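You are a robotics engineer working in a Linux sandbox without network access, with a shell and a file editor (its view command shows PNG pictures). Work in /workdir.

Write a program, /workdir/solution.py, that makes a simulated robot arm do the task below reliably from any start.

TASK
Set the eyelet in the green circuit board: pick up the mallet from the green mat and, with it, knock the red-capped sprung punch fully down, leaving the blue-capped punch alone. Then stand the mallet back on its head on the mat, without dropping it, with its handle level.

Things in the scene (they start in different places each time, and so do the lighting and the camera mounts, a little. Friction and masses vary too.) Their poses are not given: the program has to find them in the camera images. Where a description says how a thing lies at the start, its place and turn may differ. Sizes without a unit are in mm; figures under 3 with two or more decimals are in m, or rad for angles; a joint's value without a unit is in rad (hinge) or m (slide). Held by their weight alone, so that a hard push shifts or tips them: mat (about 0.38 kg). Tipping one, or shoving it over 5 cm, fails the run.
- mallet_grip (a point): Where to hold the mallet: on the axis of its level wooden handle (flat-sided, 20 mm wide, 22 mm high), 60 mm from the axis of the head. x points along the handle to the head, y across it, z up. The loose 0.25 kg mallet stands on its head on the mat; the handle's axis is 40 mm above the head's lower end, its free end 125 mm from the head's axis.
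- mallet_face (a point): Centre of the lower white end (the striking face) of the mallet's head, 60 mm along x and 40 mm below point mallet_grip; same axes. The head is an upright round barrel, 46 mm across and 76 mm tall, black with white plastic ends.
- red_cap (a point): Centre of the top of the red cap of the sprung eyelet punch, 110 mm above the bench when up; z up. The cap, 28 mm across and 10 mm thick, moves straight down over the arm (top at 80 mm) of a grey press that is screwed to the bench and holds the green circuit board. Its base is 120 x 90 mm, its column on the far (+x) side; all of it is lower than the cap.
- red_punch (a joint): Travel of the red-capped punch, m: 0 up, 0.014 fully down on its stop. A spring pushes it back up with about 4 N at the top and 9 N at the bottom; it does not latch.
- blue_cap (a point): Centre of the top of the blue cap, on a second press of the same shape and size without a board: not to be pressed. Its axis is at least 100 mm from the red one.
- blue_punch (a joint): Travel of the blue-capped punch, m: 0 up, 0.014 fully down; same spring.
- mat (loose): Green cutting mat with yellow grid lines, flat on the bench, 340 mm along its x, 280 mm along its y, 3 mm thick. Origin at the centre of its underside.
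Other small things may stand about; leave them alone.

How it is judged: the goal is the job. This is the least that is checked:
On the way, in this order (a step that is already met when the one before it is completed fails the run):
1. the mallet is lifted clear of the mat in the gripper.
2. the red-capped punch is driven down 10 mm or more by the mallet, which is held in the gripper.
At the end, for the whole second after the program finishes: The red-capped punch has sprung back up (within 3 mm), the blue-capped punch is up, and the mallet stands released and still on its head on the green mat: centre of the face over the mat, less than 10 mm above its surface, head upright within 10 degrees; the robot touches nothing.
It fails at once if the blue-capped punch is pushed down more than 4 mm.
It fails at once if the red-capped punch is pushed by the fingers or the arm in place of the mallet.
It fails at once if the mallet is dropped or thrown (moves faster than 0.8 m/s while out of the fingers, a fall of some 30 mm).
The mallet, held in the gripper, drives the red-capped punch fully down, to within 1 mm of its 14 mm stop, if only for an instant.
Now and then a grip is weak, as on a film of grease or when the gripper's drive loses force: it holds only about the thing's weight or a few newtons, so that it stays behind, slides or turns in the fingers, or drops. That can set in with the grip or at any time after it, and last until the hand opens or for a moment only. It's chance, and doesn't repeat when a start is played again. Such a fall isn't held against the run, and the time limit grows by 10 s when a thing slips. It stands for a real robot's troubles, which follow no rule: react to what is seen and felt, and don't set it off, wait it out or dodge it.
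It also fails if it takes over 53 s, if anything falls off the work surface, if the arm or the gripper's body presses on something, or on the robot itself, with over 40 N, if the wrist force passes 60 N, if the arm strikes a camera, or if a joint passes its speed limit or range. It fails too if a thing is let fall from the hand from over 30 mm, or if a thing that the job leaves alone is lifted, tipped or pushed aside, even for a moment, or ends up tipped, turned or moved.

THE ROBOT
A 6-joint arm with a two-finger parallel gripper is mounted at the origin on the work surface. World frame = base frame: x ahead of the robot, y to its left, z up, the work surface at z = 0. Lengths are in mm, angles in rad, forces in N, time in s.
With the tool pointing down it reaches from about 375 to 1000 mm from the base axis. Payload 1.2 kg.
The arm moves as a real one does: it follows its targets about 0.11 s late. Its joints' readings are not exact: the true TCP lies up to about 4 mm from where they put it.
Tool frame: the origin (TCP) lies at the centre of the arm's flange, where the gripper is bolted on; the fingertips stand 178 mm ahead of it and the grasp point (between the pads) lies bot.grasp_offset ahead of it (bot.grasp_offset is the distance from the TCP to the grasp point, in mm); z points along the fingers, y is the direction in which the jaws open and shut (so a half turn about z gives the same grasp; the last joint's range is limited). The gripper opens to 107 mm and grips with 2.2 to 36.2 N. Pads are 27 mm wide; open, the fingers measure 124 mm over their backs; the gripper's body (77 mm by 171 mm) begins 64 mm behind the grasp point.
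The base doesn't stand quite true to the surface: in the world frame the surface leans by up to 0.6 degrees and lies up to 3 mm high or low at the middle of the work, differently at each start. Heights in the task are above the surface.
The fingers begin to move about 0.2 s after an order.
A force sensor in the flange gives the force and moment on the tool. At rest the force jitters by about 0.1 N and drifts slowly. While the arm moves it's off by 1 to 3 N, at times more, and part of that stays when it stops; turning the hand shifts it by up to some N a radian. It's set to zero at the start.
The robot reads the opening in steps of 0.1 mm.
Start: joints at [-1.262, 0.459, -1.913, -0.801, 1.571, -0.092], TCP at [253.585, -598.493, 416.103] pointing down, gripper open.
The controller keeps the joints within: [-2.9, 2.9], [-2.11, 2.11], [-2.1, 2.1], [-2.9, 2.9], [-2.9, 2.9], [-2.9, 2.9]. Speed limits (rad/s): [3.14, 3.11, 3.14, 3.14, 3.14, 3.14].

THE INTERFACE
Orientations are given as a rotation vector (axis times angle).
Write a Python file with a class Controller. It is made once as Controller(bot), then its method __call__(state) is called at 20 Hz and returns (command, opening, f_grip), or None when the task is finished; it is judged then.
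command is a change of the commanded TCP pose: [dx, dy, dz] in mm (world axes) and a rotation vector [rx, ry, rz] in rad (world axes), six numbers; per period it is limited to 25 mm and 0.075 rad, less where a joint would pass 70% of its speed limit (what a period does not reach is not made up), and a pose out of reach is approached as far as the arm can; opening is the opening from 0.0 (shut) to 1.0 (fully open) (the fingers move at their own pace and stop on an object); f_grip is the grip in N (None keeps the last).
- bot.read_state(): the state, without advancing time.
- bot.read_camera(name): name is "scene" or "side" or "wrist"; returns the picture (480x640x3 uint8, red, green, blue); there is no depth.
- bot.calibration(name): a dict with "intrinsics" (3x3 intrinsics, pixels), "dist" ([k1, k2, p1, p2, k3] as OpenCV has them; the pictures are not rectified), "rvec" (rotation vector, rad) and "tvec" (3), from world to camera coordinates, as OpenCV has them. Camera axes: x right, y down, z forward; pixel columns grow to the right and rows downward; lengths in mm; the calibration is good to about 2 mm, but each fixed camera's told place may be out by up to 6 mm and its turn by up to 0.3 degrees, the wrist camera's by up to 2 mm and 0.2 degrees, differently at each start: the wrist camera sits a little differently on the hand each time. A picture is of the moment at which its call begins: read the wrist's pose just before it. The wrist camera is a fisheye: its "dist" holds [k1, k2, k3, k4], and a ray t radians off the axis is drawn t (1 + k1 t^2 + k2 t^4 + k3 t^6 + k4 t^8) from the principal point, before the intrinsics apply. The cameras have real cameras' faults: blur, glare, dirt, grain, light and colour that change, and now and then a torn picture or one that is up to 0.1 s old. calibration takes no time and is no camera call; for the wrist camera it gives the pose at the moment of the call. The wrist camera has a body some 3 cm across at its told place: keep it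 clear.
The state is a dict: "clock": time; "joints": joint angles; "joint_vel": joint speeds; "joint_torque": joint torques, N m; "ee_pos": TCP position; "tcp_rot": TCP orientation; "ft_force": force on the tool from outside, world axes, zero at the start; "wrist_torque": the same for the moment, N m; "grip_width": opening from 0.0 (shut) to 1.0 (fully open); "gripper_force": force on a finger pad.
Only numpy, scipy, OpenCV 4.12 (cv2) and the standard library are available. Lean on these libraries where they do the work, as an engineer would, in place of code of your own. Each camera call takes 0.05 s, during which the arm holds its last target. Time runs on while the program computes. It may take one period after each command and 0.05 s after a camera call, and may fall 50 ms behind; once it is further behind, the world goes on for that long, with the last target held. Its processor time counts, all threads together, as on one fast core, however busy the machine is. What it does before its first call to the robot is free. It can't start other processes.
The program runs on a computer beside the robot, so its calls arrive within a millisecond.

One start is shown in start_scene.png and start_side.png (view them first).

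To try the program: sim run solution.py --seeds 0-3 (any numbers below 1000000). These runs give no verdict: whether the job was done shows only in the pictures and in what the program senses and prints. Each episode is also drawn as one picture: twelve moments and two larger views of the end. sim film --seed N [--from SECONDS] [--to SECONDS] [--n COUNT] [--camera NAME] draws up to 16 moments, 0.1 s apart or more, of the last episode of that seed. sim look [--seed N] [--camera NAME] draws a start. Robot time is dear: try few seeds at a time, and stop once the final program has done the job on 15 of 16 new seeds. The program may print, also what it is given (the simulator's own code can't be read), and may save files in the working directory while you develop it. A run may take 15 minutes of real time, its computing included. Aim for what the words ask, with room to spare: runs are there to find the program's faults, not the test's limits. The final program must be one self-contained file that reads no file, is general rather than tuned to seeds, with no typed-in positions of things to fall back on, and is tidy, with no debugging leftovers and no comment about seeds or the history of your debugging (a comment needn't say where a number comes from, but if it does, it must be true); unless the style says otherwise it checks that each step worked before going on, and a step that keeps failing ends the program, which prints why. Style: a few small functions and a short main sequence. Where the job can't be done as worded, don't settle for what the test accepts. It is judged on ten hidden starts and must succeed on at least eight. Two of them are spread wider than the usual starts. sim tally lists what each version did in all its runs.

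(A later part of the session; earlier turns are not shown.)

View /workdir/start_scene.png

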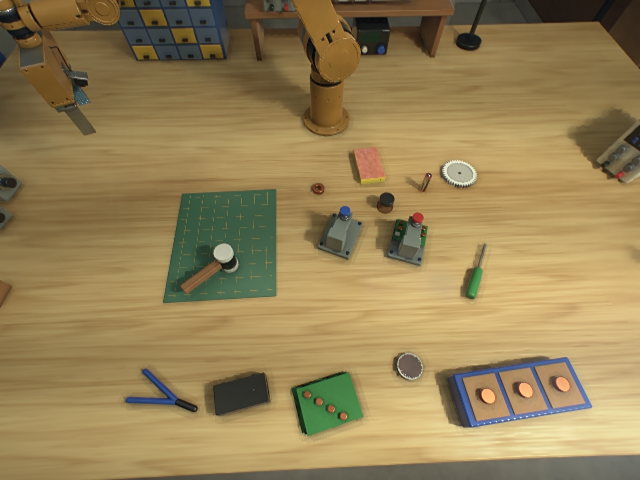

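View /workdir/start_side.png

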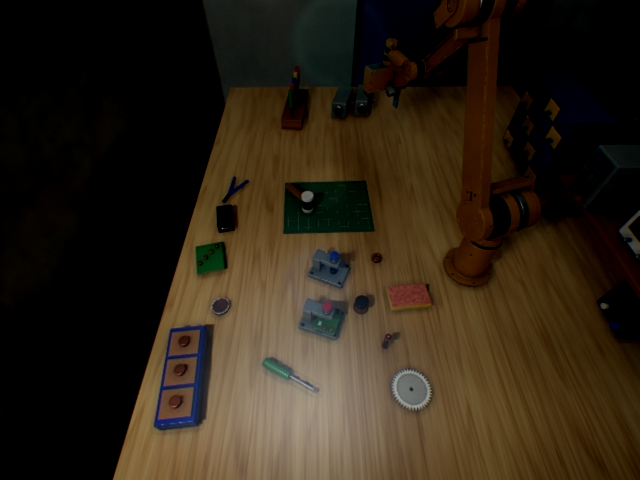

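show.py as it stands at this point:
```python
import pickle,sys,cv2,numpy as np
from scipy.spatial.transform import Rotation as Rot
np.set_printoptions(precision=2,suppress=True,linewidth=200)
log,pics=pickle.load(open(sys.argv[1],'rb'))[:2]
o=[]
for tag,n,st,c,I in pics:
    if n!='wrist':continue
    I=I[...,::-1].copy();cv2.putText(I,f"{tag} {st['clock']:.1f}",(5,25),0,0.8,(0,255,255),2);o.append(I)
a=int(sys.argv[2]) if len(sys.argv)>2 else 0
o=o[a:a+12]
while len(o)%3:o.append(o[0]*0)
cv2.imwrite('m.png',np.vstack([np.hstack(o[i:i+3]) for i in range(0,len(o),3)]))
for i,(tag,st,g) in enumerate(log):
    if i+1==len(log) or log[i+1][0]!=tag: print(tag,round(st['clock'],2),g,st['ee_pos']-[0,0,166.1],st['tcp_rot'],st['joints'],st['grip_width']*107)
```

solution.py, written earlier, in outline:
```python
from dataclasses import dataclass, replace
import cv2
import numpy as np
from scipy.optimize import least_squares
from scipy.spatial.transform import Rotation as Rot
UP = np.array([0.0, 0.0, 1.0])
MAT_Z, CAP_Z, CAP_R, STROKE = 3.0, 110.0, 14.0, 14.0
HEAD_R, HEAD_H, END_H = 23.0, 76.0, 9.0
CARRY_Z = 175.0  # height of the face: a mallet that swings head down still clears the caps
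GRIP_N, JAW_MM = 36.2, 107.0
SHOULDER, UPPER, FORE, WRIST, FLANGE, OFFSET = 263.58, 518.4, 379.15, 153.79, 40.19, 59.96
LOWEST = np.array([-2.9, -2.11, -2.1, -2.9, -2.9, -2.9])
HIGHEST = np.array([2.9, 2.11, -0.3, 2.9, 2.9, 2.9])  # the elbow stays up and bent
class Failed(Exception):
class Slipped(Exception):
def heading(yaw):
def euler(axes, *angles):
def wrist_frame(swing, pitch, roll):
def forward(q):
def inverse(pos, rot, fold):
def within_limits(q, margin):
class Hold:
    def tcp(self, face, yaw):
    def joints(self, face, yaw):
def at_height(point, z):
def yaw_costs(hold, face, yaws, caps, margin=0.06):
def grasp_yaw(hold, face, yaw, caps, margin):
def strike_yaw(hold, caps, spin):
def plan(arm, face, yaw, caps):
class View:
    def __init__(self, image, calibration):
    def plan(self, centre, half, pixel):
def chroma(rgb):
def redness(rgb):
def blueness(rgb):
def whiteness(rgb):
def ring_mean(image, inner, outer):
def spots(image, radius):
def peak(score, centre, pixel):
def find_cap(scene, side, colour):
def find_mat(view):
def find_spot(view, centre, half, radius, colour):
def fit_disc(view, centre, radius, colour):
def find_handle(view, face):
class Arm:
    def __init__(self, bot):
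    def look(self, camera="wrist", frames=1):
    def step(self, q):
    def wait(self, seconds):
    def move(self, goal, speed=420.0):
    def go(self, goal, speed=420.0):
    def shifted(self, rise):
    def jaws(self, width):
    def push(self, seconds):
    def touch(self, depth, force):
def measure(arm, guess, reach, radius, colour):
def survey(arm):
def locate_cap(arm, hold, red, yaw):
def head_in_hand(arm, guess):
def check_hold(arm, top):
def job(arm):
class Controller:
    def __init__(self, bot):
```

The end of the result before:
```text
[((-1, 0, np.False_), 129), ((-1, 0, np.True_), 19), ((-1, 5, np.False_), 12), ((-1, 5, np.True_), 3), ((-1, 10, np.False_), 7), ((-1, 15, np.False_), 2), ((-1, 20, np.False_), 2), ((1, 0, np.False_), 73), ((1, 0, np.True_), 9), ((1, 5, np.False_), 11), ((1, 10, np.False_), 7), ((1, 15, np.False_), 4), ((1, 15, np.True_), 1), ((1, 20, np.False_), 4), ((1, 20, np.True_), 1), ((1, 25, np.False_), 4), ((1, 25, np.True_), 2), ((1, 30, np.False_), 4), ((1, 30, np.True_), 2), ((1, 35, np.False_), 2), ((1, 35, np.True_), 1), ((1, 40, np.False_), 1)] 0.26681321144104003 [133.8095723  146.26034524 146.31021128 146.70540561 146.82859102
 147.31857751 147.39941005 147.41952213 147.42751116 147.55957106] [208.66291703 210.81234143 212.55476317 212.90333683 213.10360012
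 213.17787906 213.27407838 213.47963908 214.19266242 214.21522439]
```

```bash
cd /workdir; cat solution.py hooks.py > dev.py; time sim run dev.py --seeds 1-4
```

```text
seed 1: ran (26.63 s, 0.48 s of it while the program computed)
  peaks (forces smoothed over 0.04 s; joint_speed as a share of its limit): {'wrist_N': 14.59, 'joint_speed': 0.37}
  printed:
    [ 709.1 -123.3    3. ] [array([484.,  24., 110.]), array([456., 258., 110.])] Hold(fold=-1, tilt=np.float64(0.08726646259971647), length=166.1, back=60.0, above=40.0) 0.019999999999999962 0.2094395102393194
    red [481.   24.7 110. ] face [ 706.3 -120.7    1.1] turn 0.0
    face [ 706.2 -121.     2.2]
    top [-0.1 -0.4  0.3]
      hold 11.1 [ 0.1 -0.  -0. ] 19.9 36.1
      hold 12.5 [ 0.3  0.  -0.1] 19.9 36.1
      hold 14.3 [ 0.3  0.1 -0.3] 19.9 36.1
    contact -0.1366835644648745
    knock 14.298495667418848 16.552132331000053
      hold 18.8 [-0.8 -0.2 -3.8] 19.9 36.2
      hold 20.6 [-0.8 -0.4 -3.6] 19.9 36.2
      hold 22.2 [-1.  -0.4 -3.4] 19.9 36.2
    mat -2.4255698862621955
    end [ 3.9  1.2 -1.5]
    d/r_17906911.pkl
seed 2: ran (27.84 s, 0.44 s of it while the program computed)
  peaks (forces smoothed over 0.04 s; joint_speed as a share of its limit): {'wrist_N': 12.24, 'joint_speed': 0.39}
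  printed:
    [ 588.4 -249.     3. ] [array([582., 266., 110.]), array([642.,  46., 110.])] Hold(fold=-1, tilt=np.float64(0.0), length=166.1, back=60.0, above=40.0) 6.169738905799955 0.7330382858376181
    red [575.5 262.1 110. ] face [ 585.  -254.2    0.3] turn 0.0
    face [ 584.9 -254.4    1.4]
    top [-0.1  0.8  0.7]
      hold 11.4 [-0.  -0.1  0.4] 19.9 36.1
      hold 12.8 [ 0.1 -0.1 -0.3] 19.9 36.1
      hold 15.1 [ 0.1 -0.2  0.7] 19.9 36.1
    contact 2.176565596832347
    knock 12.075801613007096 16.031407916205183
      hold 19.6 [-0.9 -0.  -2.1] 19.9 36.2
      hold 21.9 [-0.9  0.1 -2.8] 19.9 36.2
      hold 23.5 [-1.1  0.1 -2.3] 19.9 36.2
    mat -1.330653136115302
    end [ 2.5 -1.5 -1.3]
    d/r_17909673.pkl
seed 3: ran (28.71 s, 0.21 s of it while the program computed)
  peaks (forces smoothed over 0.04 s; joint_speed as a share of its limit): {'wrist_N': 13.42, 'joint_speed': 0.48}
  printed:
    [ 434.6 -224.     3. ] [array([654., 274., 110.]), array([662.,  56., 110.])] Hold(fold=-1, tilt=np.float64(0.0), length=166.1, back=60.0, above=40.0) 1.9722220547535925 0.7330382858376181
    red [650.8 275.5 110. ] face [ 428.4 -225.6   -1.5] turn 0.0
    face [ 428.4 -225.9   -0.1]
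    top [-0.   0.5  0.2]
      hold 11.5 [0.1 0.  0.1] 19.9 36.1
      hold 12.9 [ 0.3  0.1 -0.6] 19.9 36.1
      hold 15.6 [-0.1 -0.6  0.6] 19.9 36.1
    contact 1.6842432088233181
    knock 12.45423613957578 16.018213739406917
      hold 20.1 [-0.9  0.  -1.5] 19.9 36.2
      hold 22.8 [-0.6  0.6 -2.6] 19.9 36.2
      hold 24.4 [-0.7  0.6 -1.9] 19.9 36.2
    mat -1.3664980249948542
    end [-1.2  3.2 -1.5]
    d/r_17913843.pkl
seed 4: ran (25.56 s, 0.21 s of it while the program computed)
  peaks (forces smoothed over 0.04 s; joint_speed as a share of its limit): {'wrist_N': 13.1, 'joint_speed': 0.36}
  printed:
    [ 508.1 -207.8    3. ] [array([548.,  80., 110.]), array([570., 296., 110.])] Hold(fold=-1, tilt=np.float64(0.0), length=166.1, back=60.0, above=40.0) 6.14355896702004 0.4188790204786388
    red [551.   78.3 110. ] face [ 513.1 -207.3    4. ] turn 0.0
    face [ 513.  -207.8    5.1]
    top [-0.1  0.1  0.7]
      hold 10.5 [ 0.  -0.1  0. ] 19.9 36.1
      hold 11.9 [ 0.1 -0.1 -0.3] 19.9 36.1
      hold 13.6 [ 0.2 -0.1 -0.2] 19.9 36.1
    contact 1.573652383928959
    knock 13.610520905790718 16.370329217822814
      hold 18.0 [-1.1  0.1 -2.8] 19.9 36.2
      hold 19.7 [-1.1  0.2 -3. ] 19.9 36.2
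      hold 21.2 [-1.1  0.3 -2.8] 19.9 36.2
    mat -1.7738753450514366
    end [ 2.9 -0.4 -1.6]
    d/r_17901295.pkl
seed 1 drawn, picture: /workdir/pics/film_19_1.png
seed 2 drawn, picture: /workdir/pics/film_19_2.png
seed 3 drawn, picture: /workdir/pics/film_19_3.png
seed 4 drawn, picture: /workdir/pics/film_19_4.png
4 run

real	1m37.805s
user	0m0.131s
sys	0m0.029s
```

```bash
cd /workdir; cat > prof.py <<'E'
import pickle,sys
from solution import *
np.set_printoptions(precision=2,suppress=True,linewidth=200)
log,pics=pickle.load(open(sys.argv[1],'rb'))
for _,st,q in log:
    if float(sys.argv[2])<st['clock']<float(sys.argv[3]):
        R=Rot.from_rotvec(st['tcp_rot']).inv()
        print(round(st['clock'],2),round(forward(q)[0][2]-166.1,1),round(st['ee_pos'][2]-166.1,1),st['ft_force'],R.apply(st['wrist_torque']),round(st['grip_width']*107,1),round(st['gripper_force'],1))
E
python3 prof.py d/r_17909673.pkl 16 19;python3 show.py d/r_17906911.pkl >/dev/null
```

View /workdir/pics/film_19_3.png

```text
16.04 164.0 164.3 [-1.36  1.79 -1.11] [-0.02 -0.1   0.  ] 19.9 36.1
16.09 164.0 164.5 [-1.3   2.11 -1.16] [ 0.   -0.1   0.01] 19.9 36.1
16.14 164.0 164.6 [-1.24  1.92 -1.35] [ 0.   -0.09 -0.  ] 19.9 36.1
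16.19 164.0 164.7 [-0.84  1.98 -1.33] [ 0.   -0.1  -0.01] 19.9 36.1
16.24 164.0 164.7 [-0.82  1.68 -1.51] [ 0.   -0.11 -0.  ] 19.9 36.1
16.29 163.2 164.7 [-0.85  1.73 -1.51] [-0.   -0.09  0.01] 19.9 36.1
16.34 162.4 164.6 [-1.03  1.53 -1.41] [ 0.   -0.09 -0.  ] 19.9 36.1
16.39 161.6 164.3 [-0.94  1.32 -1.74] [-0.01 -0.09 -0.02] 19.9 36.1
16.44 160.8 163.9 [-0.55  2.1  -1.99] [ 0.   -0.1  -0.01] 19.9 36.1
16.49 160.0 163.2 [-0.41  1.15 -1.64] [-0.   -0.11 -0.01] 19.9 36.1
16.54 159.2 162.3 [-0.69  1.06 -1.55] [ 0.01 -0.1  -0.01] 19.9 36.1
16.59 158.4 161.2 [-1.05  1.67 -1.67] [-0.01 -0.11 -0.02] 19.9 36.1
16.64 157.6 160.2 [-1.04  1.27 -2.19] [ 0.02 -0.09 -0.02] 19.9 36.1
16.69 156.8 159.3 [-0.96  1.05 -2.33] [ 0.03 -0.1   0.01] 19.9 36.1
16.74 156.0 158.3 [-1.19  0.76 -1.97] [ 0.01 -0.08  0.  ] 19.9 36.1
16.79 155.2 157.5 [-1.01  0.76 -2.36] [ 0.01 -0.07  0.01] 19.9 36.1
16.84 154.4 156.6 [-1.29  1.09 -2.1 ] [-0.  -0.1 -0. ] 19.9 36.1
16.89 153.6 155.8 [-1.37  0.81 -1.62] [-0.02 -0.1   0.01] 19.9 36.1
16.94 152.8 155.0 [-1.12  1.09 -1.43] [-0.01 -0.1  -0.01] 19.9 36.1
16.99 152.0 154.2 [-0.51  1.12 -2.57] [ 0.02 -0.09  0.01] 19.9 36.1
17.04 151.2 153.4 [-1.    1.19 -2.52] [ 0.01 -0.09  0.  ] 19.9 36.1
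17.09 150.4 152.6 [-1.04  1.46 -0.99] [-0.02 -0.06  0.02] 19.9 36.1
17.14 149.6 152.2 [-1.37  1.14  1.69] [-0.07  0.06  0.03] 19.9 36.1
17.19 148.8 151.7 [-1.83  0.98  2.04] [ 0.04  0.01 -0.  ] 19.9 36.1
17.24 149.4 151.0 [-1.59  1.17  2.23] [ 0.06  0.03 -0.  ] 19.9 36.1
17.29 151.7 150.6 [-1.09  1.33  1.92] [ 0.03  0.13 -0.01] 19.9 36.1
17.34 156.5 150.7 [-0.41  2.07  1.33] [-0.05  0.32  0.  ] 19.9 36.1
17.39 163.0 152.4 [-0.03  1.86 -0.07] [-0.04  0.27  0.01] 19.9 36.1
17.44 169.5 156.2 [-1.1   1.52 -4.4 ] [ 0.03 -0.09 -0.02] 19.9 36.1
17.49 174.2 161.9 [-0.63  0.72 -2.75] [-0.   -0.09  0.01] 19.9 36.1
17.54 176.6 168.2 [-1.08  2.07 -1.8 ] [ 0.   -0.09  0.01] 19.9 36.1
17.59 177.2 173.6 [ 0.4   1.45 -1.17] [ 0.01 -0.08 -0.01] 19.9 36.1
17.64 177.2 177.0 [-1.31  1.43 -1.54] [ 0.02 -0.08  0.  ] 19.9 36.1
17.69 177.2 178.3 [-0.86  1.34 -1.57] [ 0.02 -0.07 -0.01] 19.9 36.1
17.74 177.2 178.5 [-0.83  1.34 -2.43] [ 0.01 -0.1  -0.01] 19.9 36.1
17.79 177.2 178.5 [-1.28  1.42 -2.15] [-0.   -0.09 -0.  ] 19.9 36.1
17.84 177.2 178.4 [-1.04  1.55 -2.04] [-0.01 -0.09 -0.  ] 19.9 36.1
17.89 177.2 178.2 [-1.15  1.65 -2.51] [ 0.01 -0.09 -0.  ] 19.9 36.1
17.94 177.2 178.0 [-1.1   1.36 -2.38] [ 0.02 -0.11  0.  ] 19.9 36.1
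17.99 177.2 177.9 [-1.11  1.47 -2.13] [-0.01 -0.11  0.  ] 19.9 36.1
18.04 177.2 177.9 [-1.04  1.12 -2.19] [ 0.01 -0.11  0.02] 19.9 36.1
18.09 175.2 177.8 [-0.7   1.36 -1.97] [-0.02 -0.1   0.01] 19.9 36.1
18.14 168.1 177.4 [-0.86  1.46 -0.93] [ 0.03 -0.11 -0.  ] 19.9 36.1
18.19 155.9 174.6 [-0.16  1.4   0.62] [-0.02 -0.08 -0.02] 19.9 36.1
18.24 143.7 167.8 [0.43 2.17 0.31] [-0.02 -0.07 -0.01] 19.9 36.1
18.29 136.6 157.4 [-0.63  1.95 -1.65] [ 0.01 -0.07  0.01] 19.9 36.1
18.34 134.7 146.8 [1.11 0.87 3.03] [-0.08  0.43  0.06] 19.9 36.1
18.39 134.7 139.4 [0.89 1.35 4.21] [-0.11  0.76  0.03] 19.9 36.1
18.44 134.7 136.5 [-3.3  -1.28 13.67] [-0.13 -0.1   0.02] 19.9 36.2
18.49 134.7 136.1 [-3.17 -1.29 12.68] [-0.12 -0.13 -0.  ] 19.9 36.2
18.54 134.7 136.2 [-3.39 -0.14 10.21] [ 0.07 -0.1  -0.02] 19.9 36.2
18.59 134.7 136.2 [-3.51  0.19  9.61] [ 0.13 -0.14 -0.04] 19.9 36.2
18.64 134.7 136.1 [-3.49  0.3   9.5 ] [ 0.13 -0.14 -0.02] 19.9 36.2
18.69 135.0 136.1 [-3.46  0.01  9.53] [ 0.13 -0.15 -0.04] 19.9 36.2
18.74 136.3 136.2 [-3.31  0.6   8.6 ] [ 0.15 -0.15 -0.04] 19.9 36.2
18.79 139.5 136.3 [-2.71  0.96  6.34] [ 0.13 -0.15 -0.04] 19.9 36.2
18.84 145.2 137.3 [-1.19  1.19  4.89] [ 0.04  0.04 -0.03] 19.9 36.2
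18.89 153.4 140.3 [-1.29  1.25  3.  ] [ 0.07 -0.01 -0.02] 19.9 36.2
18.94 163.5 145.6 [-2.14  1.53  1.34] [ 0.07 -0.13 -0.01] 19.9 36.2
18.99 174.7 153.2 [ 0.1   1.83 -3.86] [-0.01 -0.12  0.  ] 19.9 36.2
```

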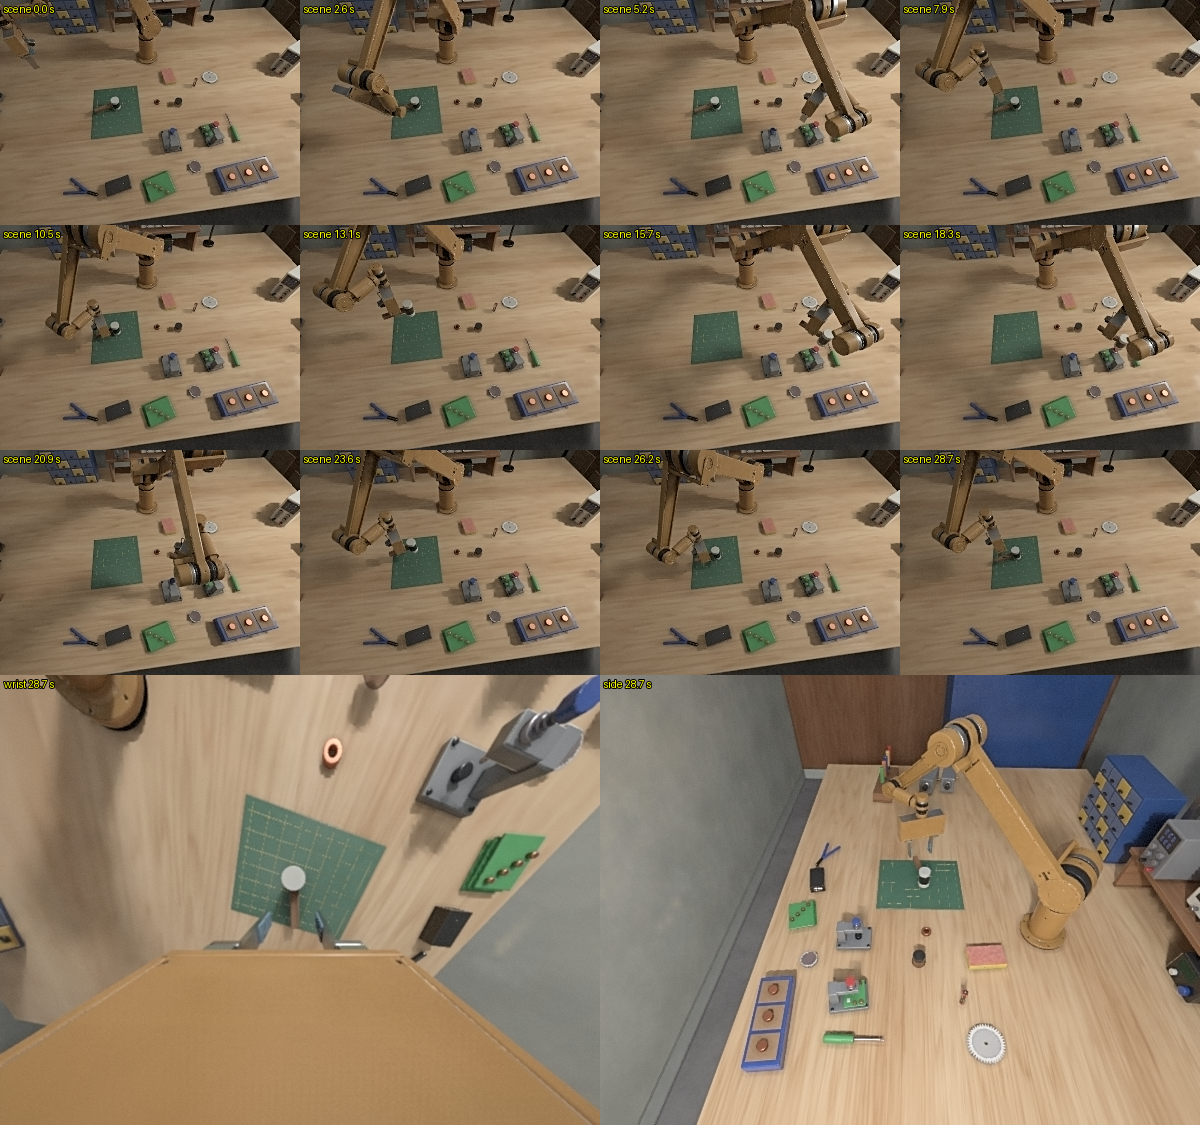

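```bash
cd /workdir; sim run dev.py --seeds 5-12 | grep -v drawn
```

```text
seed 5: ran (29.11 s, 0.21 s of it while the program computed)
  peaks (forces smoothed over 0.04 s; joint_speed as a share of its limit): {'wrist_N': 12.89, 'joint_speed': 0.42}
  printed:
    [ 547.6 -272.2    3. ] [array([490., 312., 110.]), array([496., 142., 110.])] Hold(fold=-1, tilt=np.float64(0.0), length=166.1, back=60.0, above=40.0) 0.8377580409572782 2.3038346126325147
    red [487.9 318.1 110. ] face [ 545.  -270.2   -1.7] turn 0.0
    face [ 544.8 -270.6   -0.3]
    top [0.1 1.  0.1]
      hold 11.9 [ 0.  -0.   0.2] 19.9 36.1
      hold 13.3 [ 0.3  0.1 -0.5] 19.9 36.1
      hold 16.0 [-0.3  0.4  0.3] 19.9 36.1
    contact 1.1723461629026133
    knock 13.863045939792025 16.093316183243473
      hold 20.5 [-1.6  0.8 -2.3] 19.9 36.2
      hold 23.2 [-0.9  0.4 -3.3] 19.9 36.2
      hold 24.8 [-1.2  0.4 -2.8] 19.9 36.2
    mat -1.9196153666404712
    end [ 2.9  1.6 -1.3]
    d/r_18046679.pkl
seed 6: ran (14.22 s, 0.22 s of it while the program computed)
  peaks (forces smoothed over 0.04 s; joint_speed as a share of its limit): {'wrist_N': 4.37, 'joint_speed': 0.4}
  printed:
    [ 463.2 -170.6    3. ] [array([482., 362., 110.]), array([556.,  96., 110.])] Hold(fold=-1, tilt=np.float64(0.0), length=166.1, back=60.0, above=40.0) 3.569198320328404 -1.7278759594743862
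    red [475.2 366.1 110. ] face [ 463.3 -167.7    5.4] turn 0.0
    face [ 463.2 -167.9    6.9]
    top [-1.2  1.7  0. ]
      hold 12.7 [ 0.1 -0.3 16.1] 19.9 6.7
    Traceback (most recent call last):
      File "/workdir/dev.py", line 446, in _c
        try: c=_call(self,state)
               ~~~~~^^^^^^^^^^^^
      File "/workdir/dev.py", line 431, in __call__
        return next(self.commands, None)
      File "/workdir/dev.py", line 396, in job
        check_hold(arm, top)
        ~~~~~~~~~~^^^^^^^^^^
      File "/workdir/dev.py", line 370, in check_hold
        raise Slipped
    program.Slipped
    
    d/r_18030137.pkl
seed 7: ran (29.57 s, 0.22 s of it while the program computed)
  peaks (forces smoothed over 0.04 s; joint_speed as a share of its limit): {'wrist_N': 15.12, 'joint_speed': 0.36}
  printed:
    [ 476.2 -343.1    3. ] [array([554., 118., 110.]), array([436., 306., 110.])] Hold(fold=-1, tilt=np.float64(0.0), length=166.1, back=60.0, above=40.0) 5.227261109723017 -0.20943951023931984
    red [552.6 118.9 110. ] face [ 478.4 -345.1    1.6] turn -0.05999999999999961
    face [ 478.3 -345.8    2.7]
    top [ 0.4 -0.  -0.2]
      hold 13.5 [ 0.  -0.   0.5] 19.9 36.0
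      hold 14.9 [ 0.3  0.2 -0.6] 19.9 36.0
      hold 17.1 [-0.  -0.3 -0.4] 19.9 36.0
    contact 3.5907202939477543
    knock 13.16839997907082 16.673472225086414
      hold 21.4 [-1.4 -0.4 -2.4] 19.9 36.2
      hold 23.6 [-0.9  0.4 -3.6] 19.9 36.2
      hold 25.2 [-1.3  0.2 -2.5] 19.9 36.2
    mat -2.350573291446352
    end [ 1.4 -3.1 -1.4]
    d/r_18048377.pkl
seed 8: ran (19.48 s, 0.38 s of it while the program computed)
  peaks (forces smoothed over 0.04 s; joint_speed as a share of its limit): {'wrist_N': 3.59, 'joint_speed': 0.38}
  printed:
    [ 500.6 -322.5    3. ] [array([608., 318., 110.]), array([514.,  14., 110.])] Hold(fold=-1, tilt=np.float64(0.0), length=166.1, back=60.0, above=40.0) 4.406956361285682 -0.47123889803846897
    red [599.7 329.5 110. ] face [ 494.9 -321.8    2.3] turn 0.0
    face [ 494.9 -322.4    3.8]
    top [-1.2  0.1  0.4]
      hold 13.6 [ 0.1 -0.  -0.1] 19.9 36.2
      hold 15.0 [ 0.3  0.3 -0.7] 19.9 36.2
      hold 17.9 None 19.9 36.2
    Traceback (most recent call last):
      File "/workdir/dev.py", line 446, in _c
        try: c=_call(self,state)
               ~~~~~^^^^^^^^^^^^
      File "/workdir/dev.py", line 431, in __call__
        return next(self.commands, None)
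      File "/workdir/dev.py", line 400, in job
        check_hold(arm, top)
        ~~~~~~~~~~^^^^^^^^^^
      File "/workdir/dev.py", line 370, in check_hold
        raise Slipped
    program.Slipped
    
    d/r_18021541.pkl
seed 9: ran (26.72 s, 0.33 s of it while the program computed)
  peaks (forces smoothed over 0.04 s; joint_speed as a share of its limit): {'wrist_N': 13.23, 'joint_speed': 0.44}
  printed:
    [429.5 -61.    3. ] [array([604., 194., 110.]), array([456.,  92., 110.])] Hold(fold=-1, tilt=np.float64(0.0), length=166.1, back=60.0, above=40.0) 2.303834612632515 2.146754979953025
    red [604.1 193.7 110. ] face [430.3 -62.    2.3] turn 0.0
    face [430.4 -62.5   3.7]
    top [ 2.5  1.9 -0.2]
      hold 11.1 [0.1 0.1 0.2] 19.9 36.1
      hold 12.5 [ 0.3  0.2 -0.5] 19.9 36.1
      hold 14.3 [0.2 0.2 0.1] 19.9 36.1
    contact -0.593228553978804
    knock 13.698195522969918 16.072067668352815
      hold 18.9 [-0.7 -0.1 -1.9] 19.9 36.2
      hold 20.8 [-0.6 -0.1 -2.6] 19.9 36.2
      hold 22.4 [-0.7 -0.1 -2.2] 19.9 36.2
    mat -1.6075104403810485
    end [-4.4  0.9 -1.2]
    d/r_18127832.pkl
seed 10: ran (27.07 s, 0.17 s of it while the program computed)
  peaks (forces smoothed over 0.04 s; joint_speed as a share of its limit): {'wrist_N': 14.43, 'joint_speed': 0.4}
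  printed:
    [ 485.6 -301.7    3. ] [array([490.,  62., 110.]), array([530., 226., 110.])] Hold(fold=-1, tilt=np.float64(0.0), length=166.1, back=60.0, above=40.0) 1.5882496193148399 2.2514747350726845
    red [489.7  58.  110. ] face [ 482.6 -307.     2.3] turn 0.0
    face [ 482.6 -307.3    3.5]
    top [-0.  -0.3 -0.1]
      hold 11.1 [ 0.1  0.  -0.1] 19.9 36.2
      hold 12.5 [ 0.1  0.  -0.6] 19.9 36.2
      hold 14.6 [ 0.1  0.2 -0.1] 19.9 36.2
    contact 1.3766531149991579
    knock 15.173280428059606 16.305404623045774
      hold 19.0 [-0.8  0.  -2.1] 19.9 36.2
      hold 21.1 [-0.8 -0.2 -2.5] 19.9 36.2
      hold 22.7 [-1.  -0.2 -1.8] 19.9 36.2
    mat -1.696436634460838
    end [-0.6  3.1 -1.1]
    d/r_18138279.pkl
seed 11: ran (25.58 s, 0.23 s of it while the program computed)
  peaks (forces smoothed over 0.04 s; joint_speed as a share of its limit): {'wrist_N': 7.45, 'joint_speed': 0.42}
  printed:
    [ 510.7 -317.3    3. ] [array([512., -44., 110.]), array([528., 174., 110.])] Hold(fold=-1, tilt=np.float64(0.0), length=166.1, back=60.0, above=40.0) 1.4224433403753787 1.8849555921538759
    red [512.1 -43.4 110. ] face [ 511.7 -319.     0.2] turn 0.0
    face [ 511.3 -319.3    1.2]
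    top [ 0.1  1.3 -0.3]
      hold 10.7 [ 1.7 -0.   5.3] 19.9 36.2
      hold 12.1 [1.9 0.2 5.2] 19.9 36.2
      hold 13.9 [1.7 0.3 5.7] 19.9 36.2
    contact 2.953371649109272
    knock 8.975709215239657 17.224086999341296
      hold 18.2 [1.1 0.3 3.4] 19.9 36.2
      hold 20.0 [1.2 0.2 3.4] 19.9 36.2
      hold 21.6 [1.1 0.1 3.3] 19.9 36.2
    mat 3.656124482516674
    end [ 1.  -0.7 -1.4]
    d/r_18144094.pkl
seed 12: ran (26.91 s, 0.21 s of it while the program computed)
  peaks (forces smoothed over 0.04 s; joint_speed as a share of its limit): {'wrist_N': 8.98, 'joint_speed': 0.45}
  printed:
    [ 362.9 -359.1    3. ] [array([646.,  44., 110.]), array([430., 316., 110.])] Hold(fold=-1, tilt=np.float64(0.0), length=166.1, back=60.0, above=40.0) 2.1903882112528836 1.675516081914556
    red [643.7  46.2 110. ] face [ 354.6 -362.6    5.4] turn 0.0
    face [ 354.7 -362.7    6.5]
    top [ 1.1  1.  -0.2]
      hold 11.2 [ 1.9 -0.   4.6] 19.9 36.2
      hold 12.6 [2.  0.1 4.2] 19.9 36.2
      hold 15.0 [2.1 0.1 4.7] 19.9 36.2
    contact 9.082518584424577
    knock 10.396675527854216 16.905742158445207
      hold 18.9 [1.4 0.1 2.6] 19.9 36.2
      hold 21.3 [1.4 0.  2.2] 19.9 36.2
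      hold 22.8 [ 1.3 -0.1  2.5] 19.9 36.2
    mat 2.3324789906009755
    end [-1.4  0.2 -1.4]
    d/r_18155503.pkl
8 run
```

```bash
cd /workdir; python3 prof.py d/r_18030137.pkl 11 14; echo; python3 prof.py d/r_18144094.pkl 9 10.8;echo; python3 prof.py d/r_18144094.pkl 15.2 17.6; echo; python3 prof.py d/r_18155503.pkl 9.6 11.2; echo; python3 prof.py d/r_18155503.pkl 17.2 18.2
cat > show.py <<'E'
import pickle,sys,cv2,numpy as np
o=[]
for a in sys.argv[1:]:
    f,idx=a.split(':');log,pics=pickle.load(open('d/r_%s.pkl'%f,'rb'))
    for i in eval('list(range(len(pics)))[%s]'%idx.replace('~',':')):
        tag,n,st,c,I=pics[i];I=I[...,::-1].copy();cv2.putText(I,f"{f} #{i} {st['clock']:.1f}",(5,25),0,0.8,(0,255,255),2);o.append(I)
while len(o)%3:o.append(o[0]*0)
cv2.imwrite('m.png',np.vstack([np.hstack(o[i:i+3]) for i in range(0,len(o),3)]))
E
python3 show.py 18021541:-6~-3 18030137:-5~-2 18144094:7~10
```

View /workdir/m.png

```text
11.02 48.7 50.4 [-0.04 -3.8   0.56] [0.08 0.05 0.03] 75.0 0.0
11.07 46.9 50.2 [ 0.52 -3.95  0.73] [0.09 0.02 0.05] 75.0 0.0
11.12 46.9 49.4 [ 1.05 -4.05  0.72] [0.11 0.03 0.07] 75.0 0.0
11.17 46.9 48.5 [ 1.95 -3.85  0.54] [ 0.11 -0.01  0.07] 75.0 0.0
11.22 46.9 47.8 [ 1.93 -3.91  0.61] [0.11 0.02 0.11] 75.0 0.0
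11.27 46.9 47.4 [ 1.75 -4.14  0.56] [ 0.09 -0.01  0.1 ] 75.0 0.0
11.32 46.9 47.2 [ 1.54 -3.88  0.46] [ 0.07 -0.    0.07] 75.0 0.0
11.37 46.9 47.2 [ 1.54 -3.99  0.49] [ 0.09 -0.01  0.08] 75.0 0.0
11.42 46.9 47.2 [ 1.65 -3.99  0.67] [0.09 0.01 0.09] 75.0 0.0
11.47 46.9 47.2 [ 1.51 -3.91  0.9 ] [0.09 0.01 0.09] 75.0 0.0
11.52 46.9 47.2 [ 1.65 -3.9   0.8 ] [ 0.11 -0.01  0.09] 75.0 0.0
11.57 46.9 47.1 [ 1.58 -4.23  0.61] [0.11 0.01 0.09] 70.4 0.0
11.62 46.9 47.1 [ 1.61 -4.04  0.51] [ 0.1  -0.01  0.08] 62.0 0.0
11.67 46.9 47.1 [ 1.82 -4.17  0.86] [ 0.1  -0.    0.09] 52.2 0.0
11.72 46.9 47.0 [ 1.67 -3.94  0.79] [ 0.08 -0.02  0.09] 41.9 0.0
11.77 46.9 47.0 [ 1.92 -3.84  0.71] [ 0.1  -0.    0.09] 31.5 0.0
11.82 46.9 47.0 [ 1.35 -4.47  0.17] [0.03 0.02 0.09] 21.0 0.4
11.87 46.9 47.0 [ 1.55 -3.65  1.13] [-0.05  0.05  0.1 ] 19.9 36.1
11.92 46.9 47.0 [ 1.6  -3.53  1.54] [-0.07  0.04  0.11] 19.9 36.1
11.97 46.9 47.0 [ 1.27 -3.47  1.47] [-0.08  0.03  0.1 ] 19.9 36.1
12.02 46.9 47.0 [ 1.32 -3.55  0.59] [-0.03 -0.01  0.08] 19.9 27.1
12.12 47.2 47.0 [ 1.67 -3.66  0.77] [ 0.   -0.08  0.08] 20.0 6.9
12.17 48.4 47.0 [ 1.86 -3.48  0.7 ] [-0.01 -0.09  0.11] 20.0 6.7
12.22 50.9 47.0 [ 1.21 -3.76 -0.  ] [0.01 0.02 0.08] 20.0 6.7
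12.27 54.4 47.9 [ 1.38 -4.52 -0.45] [0.16 0.01 0.08] 20.0 6.7
12.32 57.8 50.1 [ 1.44 -4.39 -0.37] [0.15 0.02 0.03] 20.0 6.7
12.37 60.3 53.3 [ 2.   -4.73  0.08] [0.11 0.01 0.07] 20.0 6.7
12.42 61.6 56.9 [ 1.03 -3.37 -0.64] [0.03 0.03 0.1 ] 20.0 6.7
12.47 61.9 59.8 [ 1.51 -3.32  0.11] [0.02 0.   0.09] 20.0 6.7
12.52 61.9 61.7 [ 1.85 -3.96 -0.18] [0.03 0.   0.12] 20.0 6.7
12.57 61.9 62.4 [ 1.74 -3.67 -0.01] [0.03 0.01 0.11] 19.9 6.7
12.62 61.9 62.4 [ 2.07 -4.23  0.05] [ 0.07 -0.03  0.13] 19.9 6.7
12.67 61.9 62.4 [ 1.97 -4.17 -0.41] [ 0.07 -0.03  0.12] 19.9 6.7
12.72 61.9 62.5 [ 2.2  -3.74 -0.39] [ 0.1  -0.04  0.09] 19.9 6.7

9.03 43.2 45.0 [0.68 1.5  0.84] [0.02 0.02 0.01] 75.0 0.0
9.08 41.2 44.8 [0.76 1.85 0.88] [-0.    0.03 -0.01] 75.0 0.0
9.13 41.2 44.1 [1.05 1.22 1.01] [0.03 0.05 0.01] 75.0 0.0
9.18 41.2 43.0 [1.29 1.56 0.93] [-0.    0.02  0.  ] 75.0 0.0
9.23 41.2 42.2 [1.41 1.94 0.68] [0.01 0.01 0.03] 75.0 0.0
9.28 41.2 41.8 [1.65 2.21 0.6 ] [0.   0.03 0.02] 75.0 0.0
9.33 41.2 41.6 [1.53 2.35 0.73] [0.01 0.03 0.03] 75.0 0.0
9.38 41.2 41.6 [1.44 2.46 0.91] [0.01 0.03 0.01] 75.0 0.0
9.43 41.2 41.6 [1.35 2.54 0.91] [ 0.01  0.03 -0.  ] 75.0 0.0
9.48 41.2 41.5 [1.17 2.33 0.78] [0.02 0.02 0.02] 75.0 0.0
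9.53 41.2 41.5 [1.16 2.54 0.65] [0.   0.03 0.02] 75.0 0.0
9.58 41.2 41.5 [1.33 2.22 0.71] [0.02 0.03 0.03] 70.4 0.0
9.63 41.2 41.4 [1.23 2.57 0.65] [0.01 0.03 0.02] 62.0 0.0
9.68 41.2 41.4 [1.22 2.38 0.89] [0.01 0.02 0.03] 52.2 0.0
9.73 41.2 41.3 [1.09 2.78 1.05] [0.01 0.03 0.  ] 41.9 0.0
9.78 41.2 41.3 [1.3  2.69 1.15] [0.01 0.02 0.01] 31.5 0.0
9.83 41.2 41.3 [0.27 1.63 1.33] [ 0.1  -0.1   0.03] 21.0 0.1
9.88 41.2 41.3 [0.49 2.6  2.08] [-0.05  0.04  0.04] 19.9 36.1
9.93 41.2 41.3 [0.51 2.67 2.  ] [-0.09  0.05  0.01] 19.9 36.1
9.98 41.2 41.3 [0.77 2.59 2.11] [-0.07  0.04  0.02] 19.9 36.1
10.03 41.2 41.3 [-1.01  2.59  3.38] [0.11 0.04 0.07] 19.9 36.2
10.13 41.6 41.3 [1.15 2.52 2.12] [-0.09  0.07  0.02] 19.9 36.2
10.18 42.8 41.3 [0.74 2.58 2.44] [-0.08  0.06  0.02] 19.9 36.2
10.23 45.3 41.3 [1.6  2.39 1.12] [-0.16  0.06  0.05] 19.9 36.2
10.28 48.7 41.9 [ 1.69  2.62 -1.  ] [-0.06 -0.    0.  ] 19.9 36.2
10.33 52.2 43.9 [ 1.46  3.22 -2.58] [-0.01 -0.03  0.01] 19.9 36.2
10.38 54.7 47.1 [ 0.69  3.16 -2.47] [ 0.01 -0.02  0.02] 19.9 36.2
10.43 55.9 50.5 [ 1.31  2.44 -2.1 ] [-0.02 -0.15  0.02] 19.9 36.2
10.48 56.2 53.6 [ 1.83  2.82 -2.09] [-0.01 -0.11  0.03] 19.9 36.2
10.53 56.2 55.6 [ 1.57  2.59 -2.38] [ 0.01 -0.14  0.02] 19.9 36.2
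10.58 56.2 56.4 [ 1.28  1.65 -2.46] [ 0.02 -0.12  0.03] 19.9 36.2
10.63 56.2 56.5 [ 1.18  1.73 -3.18] [ 0.   -0.13  0.01] 19.9 36.2
10.68 56.2 56.6 [ 1.35  1.81 -2.83] [ 0.01 -0.15  0.02] 19.9 36.2
10.73 56.2 56.6 [ 1.57  1.5  -3.16] [ 0.   -0.14  0.01] 19.9 36.2

15.23 160.0 162.5 [ 0.31  2.72 -1.72] [-0.01 -0.13  0.01] 19.9 36.2
15.28 159.2 161.6 [ 0.58  2.56 -1.76] [ 0.   -0.12  0.01] 19.9 36.2
15.33 158.4 160.6 [ 0.82  2.6  -2.38] [ 0.01 -0.15  0.02] 19.9 36.2
15.38 157.6 159.6 [ 0.37  2.79 -2.2 ] [ 0.01 -0.14  0.01] 19.9 36.2
15.43 156.8 158.6 [ 0.36  2.15 -2.41] [-0.   -0.16  0.02] 19.9 36.2
15.48 156.0 157.7 [ 0.17  2.52 -2.56] [-0.01 -0.13  0.03] 19.9 36.2
15.53 155.2 156.8 [ 0.7   2.41 -2.23] [ 0.01 -0.12  0.02] 19.9 36.2
15.58 154.4 156.0 [ 0.69  3.19 -2.38] [ 0.02 -0.15  0.03] 19.9 36.2
15.63 153.6 155.2 [ 1.65  2.85 -2.17] [ 0.01 -0.12  0.04] 19.9 36.2
15.68 152.8 154.4 [ 1.42  2.86 -2.34] [ 0.02 -0.12  0.  ] 19.9 36.2
15.73 152.0 153.6 [ 1.42  2.   -1.56] [ 0.03 -0.15  0.02] 19.9 36.2
15.78 151.2 153.0 [1.31 1.18 1.89] [-0.04  0.07  0.05] 19.9 36.2
15.83 150.4 152.5 [0.92 1.5  2.39] [-0.03  0.1   0.03] 19.9 36.2
15.88 151.0 151.9 [0.48 1.53 2.92] [0.04 0.14 0.01] 19.9 36.2
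15.93 153.3 151.5 [0.85 2.17 1.75] [-0.01  0.1   0.02] 19.9 36.2
15.98 157.8 151.6 [1.22 2.34 1.  ] [-0.12  0.07  0.04] 19.9 36.2
16.03 164.2 153.3 [ 0.26  4.   -2.54] [ 0.03 -0.05  0.01] 19.9 36.2
16.08 170.5 156.9 [ 1.18  3.4  -3.81] [-0.   -0.14  0.04] 19.9 36.2
16.13 175.1 162.6 [ 0.53  1.88 -3.06] [-0.01 -0.12  0.02] 19.9 36.2
16.18 177.4 168.8 [ 1.06  3.57 -1.82] [-0.   -0.12  0.02] 19.9 36.2
16.23 178.0 174.0 [ 0.92  1.67 -2.44] [-0.02 -0.13  0.02] 19.9 36.2
16.28 178.0 177.3 [ 1.65  2.64 -1.93] [ 0.   -0.14  0.03] 19.9 36.2
16.33 178.0 178.5 [ 1.46  2.67 -1.89] [ 0.02 -0.13  0.03] 19.9 36.2
16.38 178.0 178.7 [ 1.12  2.56 -2.84] [ 0.01 -0.15  0.03] 19.9 36.2
16.43 178.0 178.6 [ 0.7   2.58 -2.41] [ 0.02 -0.15  0.04] 19.9 36.2
16.48 178.0 178.5 [ 0.62  2.57 -2.76] [-0.   -0.14  0.02] 19.9 36.2
16.53 178.0 178.3 [ 0.64  2.12 -2.81] [-0.01 -0.16  0.03] 19.9 36.2
16.58 178.0 178.2 [ 0.85  2.4  -3.06] [ 0.   -0.14  0.03] 19.9 36.2
16.63 178.0 178.1 [ 0.79  2.65 -2.73] [ 0.01 -0.15  0.03] 19.9 36.2
16.68 178.0 178.0 [ 0.85  2.4  -2.85] [ 0.01 -0.14  0.04] 19.9 36.2
16.73 176.0 177.9 [ 0.61  2.43 -2.63] [ 0.01 -0.13  0.02] 19.9 36.2
16.78 168.9 177.5 [-0.08  2.32 -1.86] [ 0.04 -0.1   0.01] 19.9 36.2
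16.83 156.7 174.7 [0.54 2.93 0.21] [-0.01 -0.11  0.02] 19.9 36.2
16.88 144.5 167.9 [ 1.53  3.71 -0.46] [-0.03 -0.15  0.03] 19.9 36.2
16.93 137.4 157.5 [ 1.46  3.06 -1.81] [-0.01 -0.15  0.03] 19.9 36.2
16.98 135.5 147.1 [1.26 1.75 2.02] [-0.12  0.21  0.06] 19.9 36.2
17.03 135.5 139.8 [1.04 1.71 3.57] [-0.15  0.37  0.07] 19.9 36.2
17.08 135.5 136.3 [0.64 1.23 7.13] [-0.02  0.37  0.04] 19.9 36.2
17.13 135.5 135.6 [0.3  0.66 7.53] [ 0.15  0.42 -0.03] 19.9 36.2
17.18 135.5 135.7 [-0.38  1.18  6.43] [ 0.19  0.54 -0.06] 19.9 36.2
17.23 135.5 135.7 [-0.79  1.64  6.03] [ 0.22  0.61 -0.08] 19.9 36.2
17.28 135.5 135.7 [-0.97  1.86  5.88] [ 0.25  0.6  -0.08] 19.9 36.2
17.33 135.7 135.8 [-0.77  1.79  5.56] [ 0.26  0.61 -0.05] 19.9 36.2
17.38 137.1 135.8 [-1.18  2.08  5.38] [ 0.27  0.64 -0.08] 19.9 36.2
17.43 140.3 136.1 [-0.37  2.21  4.62] [ 0.12  0.57 -0.01] 19.9 36.2
17.48 145.9 137.5 [0.47 2.93 3.89] [0.03 0.51 0.01] 19.9 36.2
17.53 154.0 140.6 [1.12 3.69 2.94] [ 0.09  0.59 -0.  ] 19.9 36.2
17.58 164.0 146.0 [0.74 3.66 1.76] [ 0.08  0.42 -0.01] 19.9 36.2

9.61 46.5 48.2 [1.42 1.2  0.46] [0.07 0.01 0.02] 75.0 0.0
9.66 46.5 47.4 [1.38 0.71 0.38] [ 0.08  0.04 -0.  ] 75.0 0.0
9.71 46.5 47.0 [0.78 0.93 0.27] [0.07 0.03 0.03] 75.0 0.0
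9.76 46.5 46.8 [0.7  0.78 0.57] [0.05 0.03 0.01] 75.0 0.0
9.81 46.5 46.8 [0.82 1.04 0.44] [0.06 0.03 0.03] 75.0 0.0
9.86 46.5 46.9 [0.64 0.63 0.83] [0.06 0.03 0.02] 75.0 0.0
9.91 46.5 46.9 [0.94 0.61 0.3 ] [0.05 0.02 0.01] 75.0 0.0
9.96 46.5 46.9 [0.85 0.87 0.34] [0.07 0.03 0.  ] 75.0 0.0
10.01 46.5 46.9 [0.72 1.09 0.53] [0.05 0.01 0.02] 70.4 0.0
10.06 46.5 46.8 [0.89 0.44 0.41] [0.04 0.04 0.02] 62.0 0.0
10.11 46.5 46.8 [0.62 0.79 0.34] [0.04 0.01 0.01] 52.2 0.0
10.16 46.5 46.7 [1.19 1.08 0.22] [0.03 0.03 0.04] 41.9 0.0
10.21 46.5 46.7 [1.12 0.81 0.3 ] [0.08 0.01 0.04] 31.5 0.0
10.26 46.5 46.7 [1.71 1.26 0.09] [-0.14 -0.06  0.05] 21.0 0.8
10.31 46.5 46.7 [1.24 0.74 0.73] [0.04 0.09 0.03] 19.9 36.0
10.36 46.5 46.7 [0.94 0.93 0.76] [0.01 0.1  0.02] 19.9 36.0
10.41 46.5 46.7 [1.02 0.87 0.71] [-0.01  0.1   0.  ] 19.9 36.0
10.46 46.5 46.7 [3.77 2.51 0.04] [-0.31  0.03 -0.  ] 19.9 36.2
10.56 46.8 46.7 [1.09 0.87 0.06] [-0.01  0.05  0.01] 19.9 16.7
10.61 48.1 46.7 [ 0.97  0.85 -0.03] [-0.02  0.05  0.03] 19.9 16.6
10.66 50.6 46.7 [ 1.28  0.85 -0.57] [-0.04  0.02  0.  ] 19.9 16.5
10.71 54.0 47.5 [ 0.32  0.35 -0.65] [-0.01  0.09  0.  ] 19.9 16.5
10.76 57.5 49.7 [ 0.96  0.11 -0.75] [0.03 0.09 0.03] 19.9 16.5
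10.81 60.0 52.8 [ 1.8   0.13 -1.63] [ 0.08 -0.12  0.02] 19.9 36.2
10.86 61.2 56.2 [ 1.23  0.5  -2.35] [ 0.01 -0.13  0.01] 19.9 36.2
10.91 61.5 59.2 [ 0.06  0.58 -2.33] [-0.03 -0.15  0.01] 19.9 36.2
10.96 61.5 61.1 [ 0.67  0.67 -1.65] [ 0.02 -0.08 -0.  ] 19.9 36.2
11.01 61.5 61.9 [ 0.83  0.67 -2.24] [-0.   -0.12  0.02] 19.9 36.2
11.06 61.5 62.0 [ 0.74  0.94 -2.82] [ 0.01 -0.13  0.04] 19.9 36.2
11.11 61.5 62.0 [ 0.81  1.02 -2.95] [ 0.03 -0.13  0.04] 19.9 36.2
11.16 61.5 62.0 [ 0.62  0.6  -2.84] [ 0.01 -0.12  0.02] 19.9 36.2

17.21 184.1 184.8 [ 1.17 -0.   -2.93] [ 0.01 -0.11  0.02] 19.9 36.2
17.26 184.1 184.7 [ 1.03 -0.12 -3.11] [-0.   -0.1   0.02] 19.9 36.2
17.31 184.1 184.6 [ 0.8   0.01 -3.35] [ 0.02 -0.09 -0.01] 19.9 36.2
17.36 184.1 184.4 [ 0.69  0.06 -3.29] [ 0.01 -0.14  0.03] 19.9 36.2
17.41 184.1 184.3 [ 0.66  0.39 -2.86] [ 0.02 -0.12  0.02] 19.9 36.2
17.46 182.1 184.2 [ 0.59  0.26 -2.71] [ 0.03 -0.12  0.02] 19.9 36.2
17.51 175.0 183.8 [ 0.62  0.15 -1.71] [ 0.01 -0.09  0.01] 19.9 36.2
17.56 162.8 181.1 [ 1.05  0.35 -0.1 ] [ 0.05 -0.06  0.  ] 19.9 36.2
17.61 150.6 174.3 [ 1.45  0.8  -1.17] [ 0.05 -0.12  0.05] 19.9 36.2
17.66 143.5 163.9 [ 0.41 -0.42 -2.09] [ 0.03 -0.07  0.01] 19.9 36.2
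17.71 141.6 153.3 [ 1.62 -0.56  3.58] [-0.08  0.27  0.08] 19.9 36.2
17.76 141.6 145.9 [ 0.79 -0.5   4.35] [-0.22  0.49  0.08] 19.9 36.2
17.81 141.6 142.6 [ 1.1  -1.26  7.66] [-0.03  0.36  0.04] 19.9 36.2
17.86 141.6 142.1 [-0.09 -0.66  8.55] [ 0.14  0.35 -0.02] 19.9 36.2
17.91 141.6 142.2 [-0.7  -0.16  7.36] [ 0.31  0.45 -0.09] 19.9 36.2
17.96 141.6 142.2 [-0.76  0.16  7.21] [ 0.35  0.45 -0.08] 19.9 36.2
18.01 141.6 142.2 [-0.88  0.15  7.16] [ 0.35  0.46 -0.1 ] 19.9 36.2
18.06 142.0 142.2 [-0.93  0.31  6.83] [ 0.37  0.49 -0.08] 19.9 36.2
18.11 144.0 142.2 [-1.34  0.17  6.47] [ 0.34  0.5  -0.1 ] 19.9 36.2
18.16 148.5 142.6 [-0.02  0.71  5.06] [ 0.16  0.49 -0.04] 19.9 36.2
```

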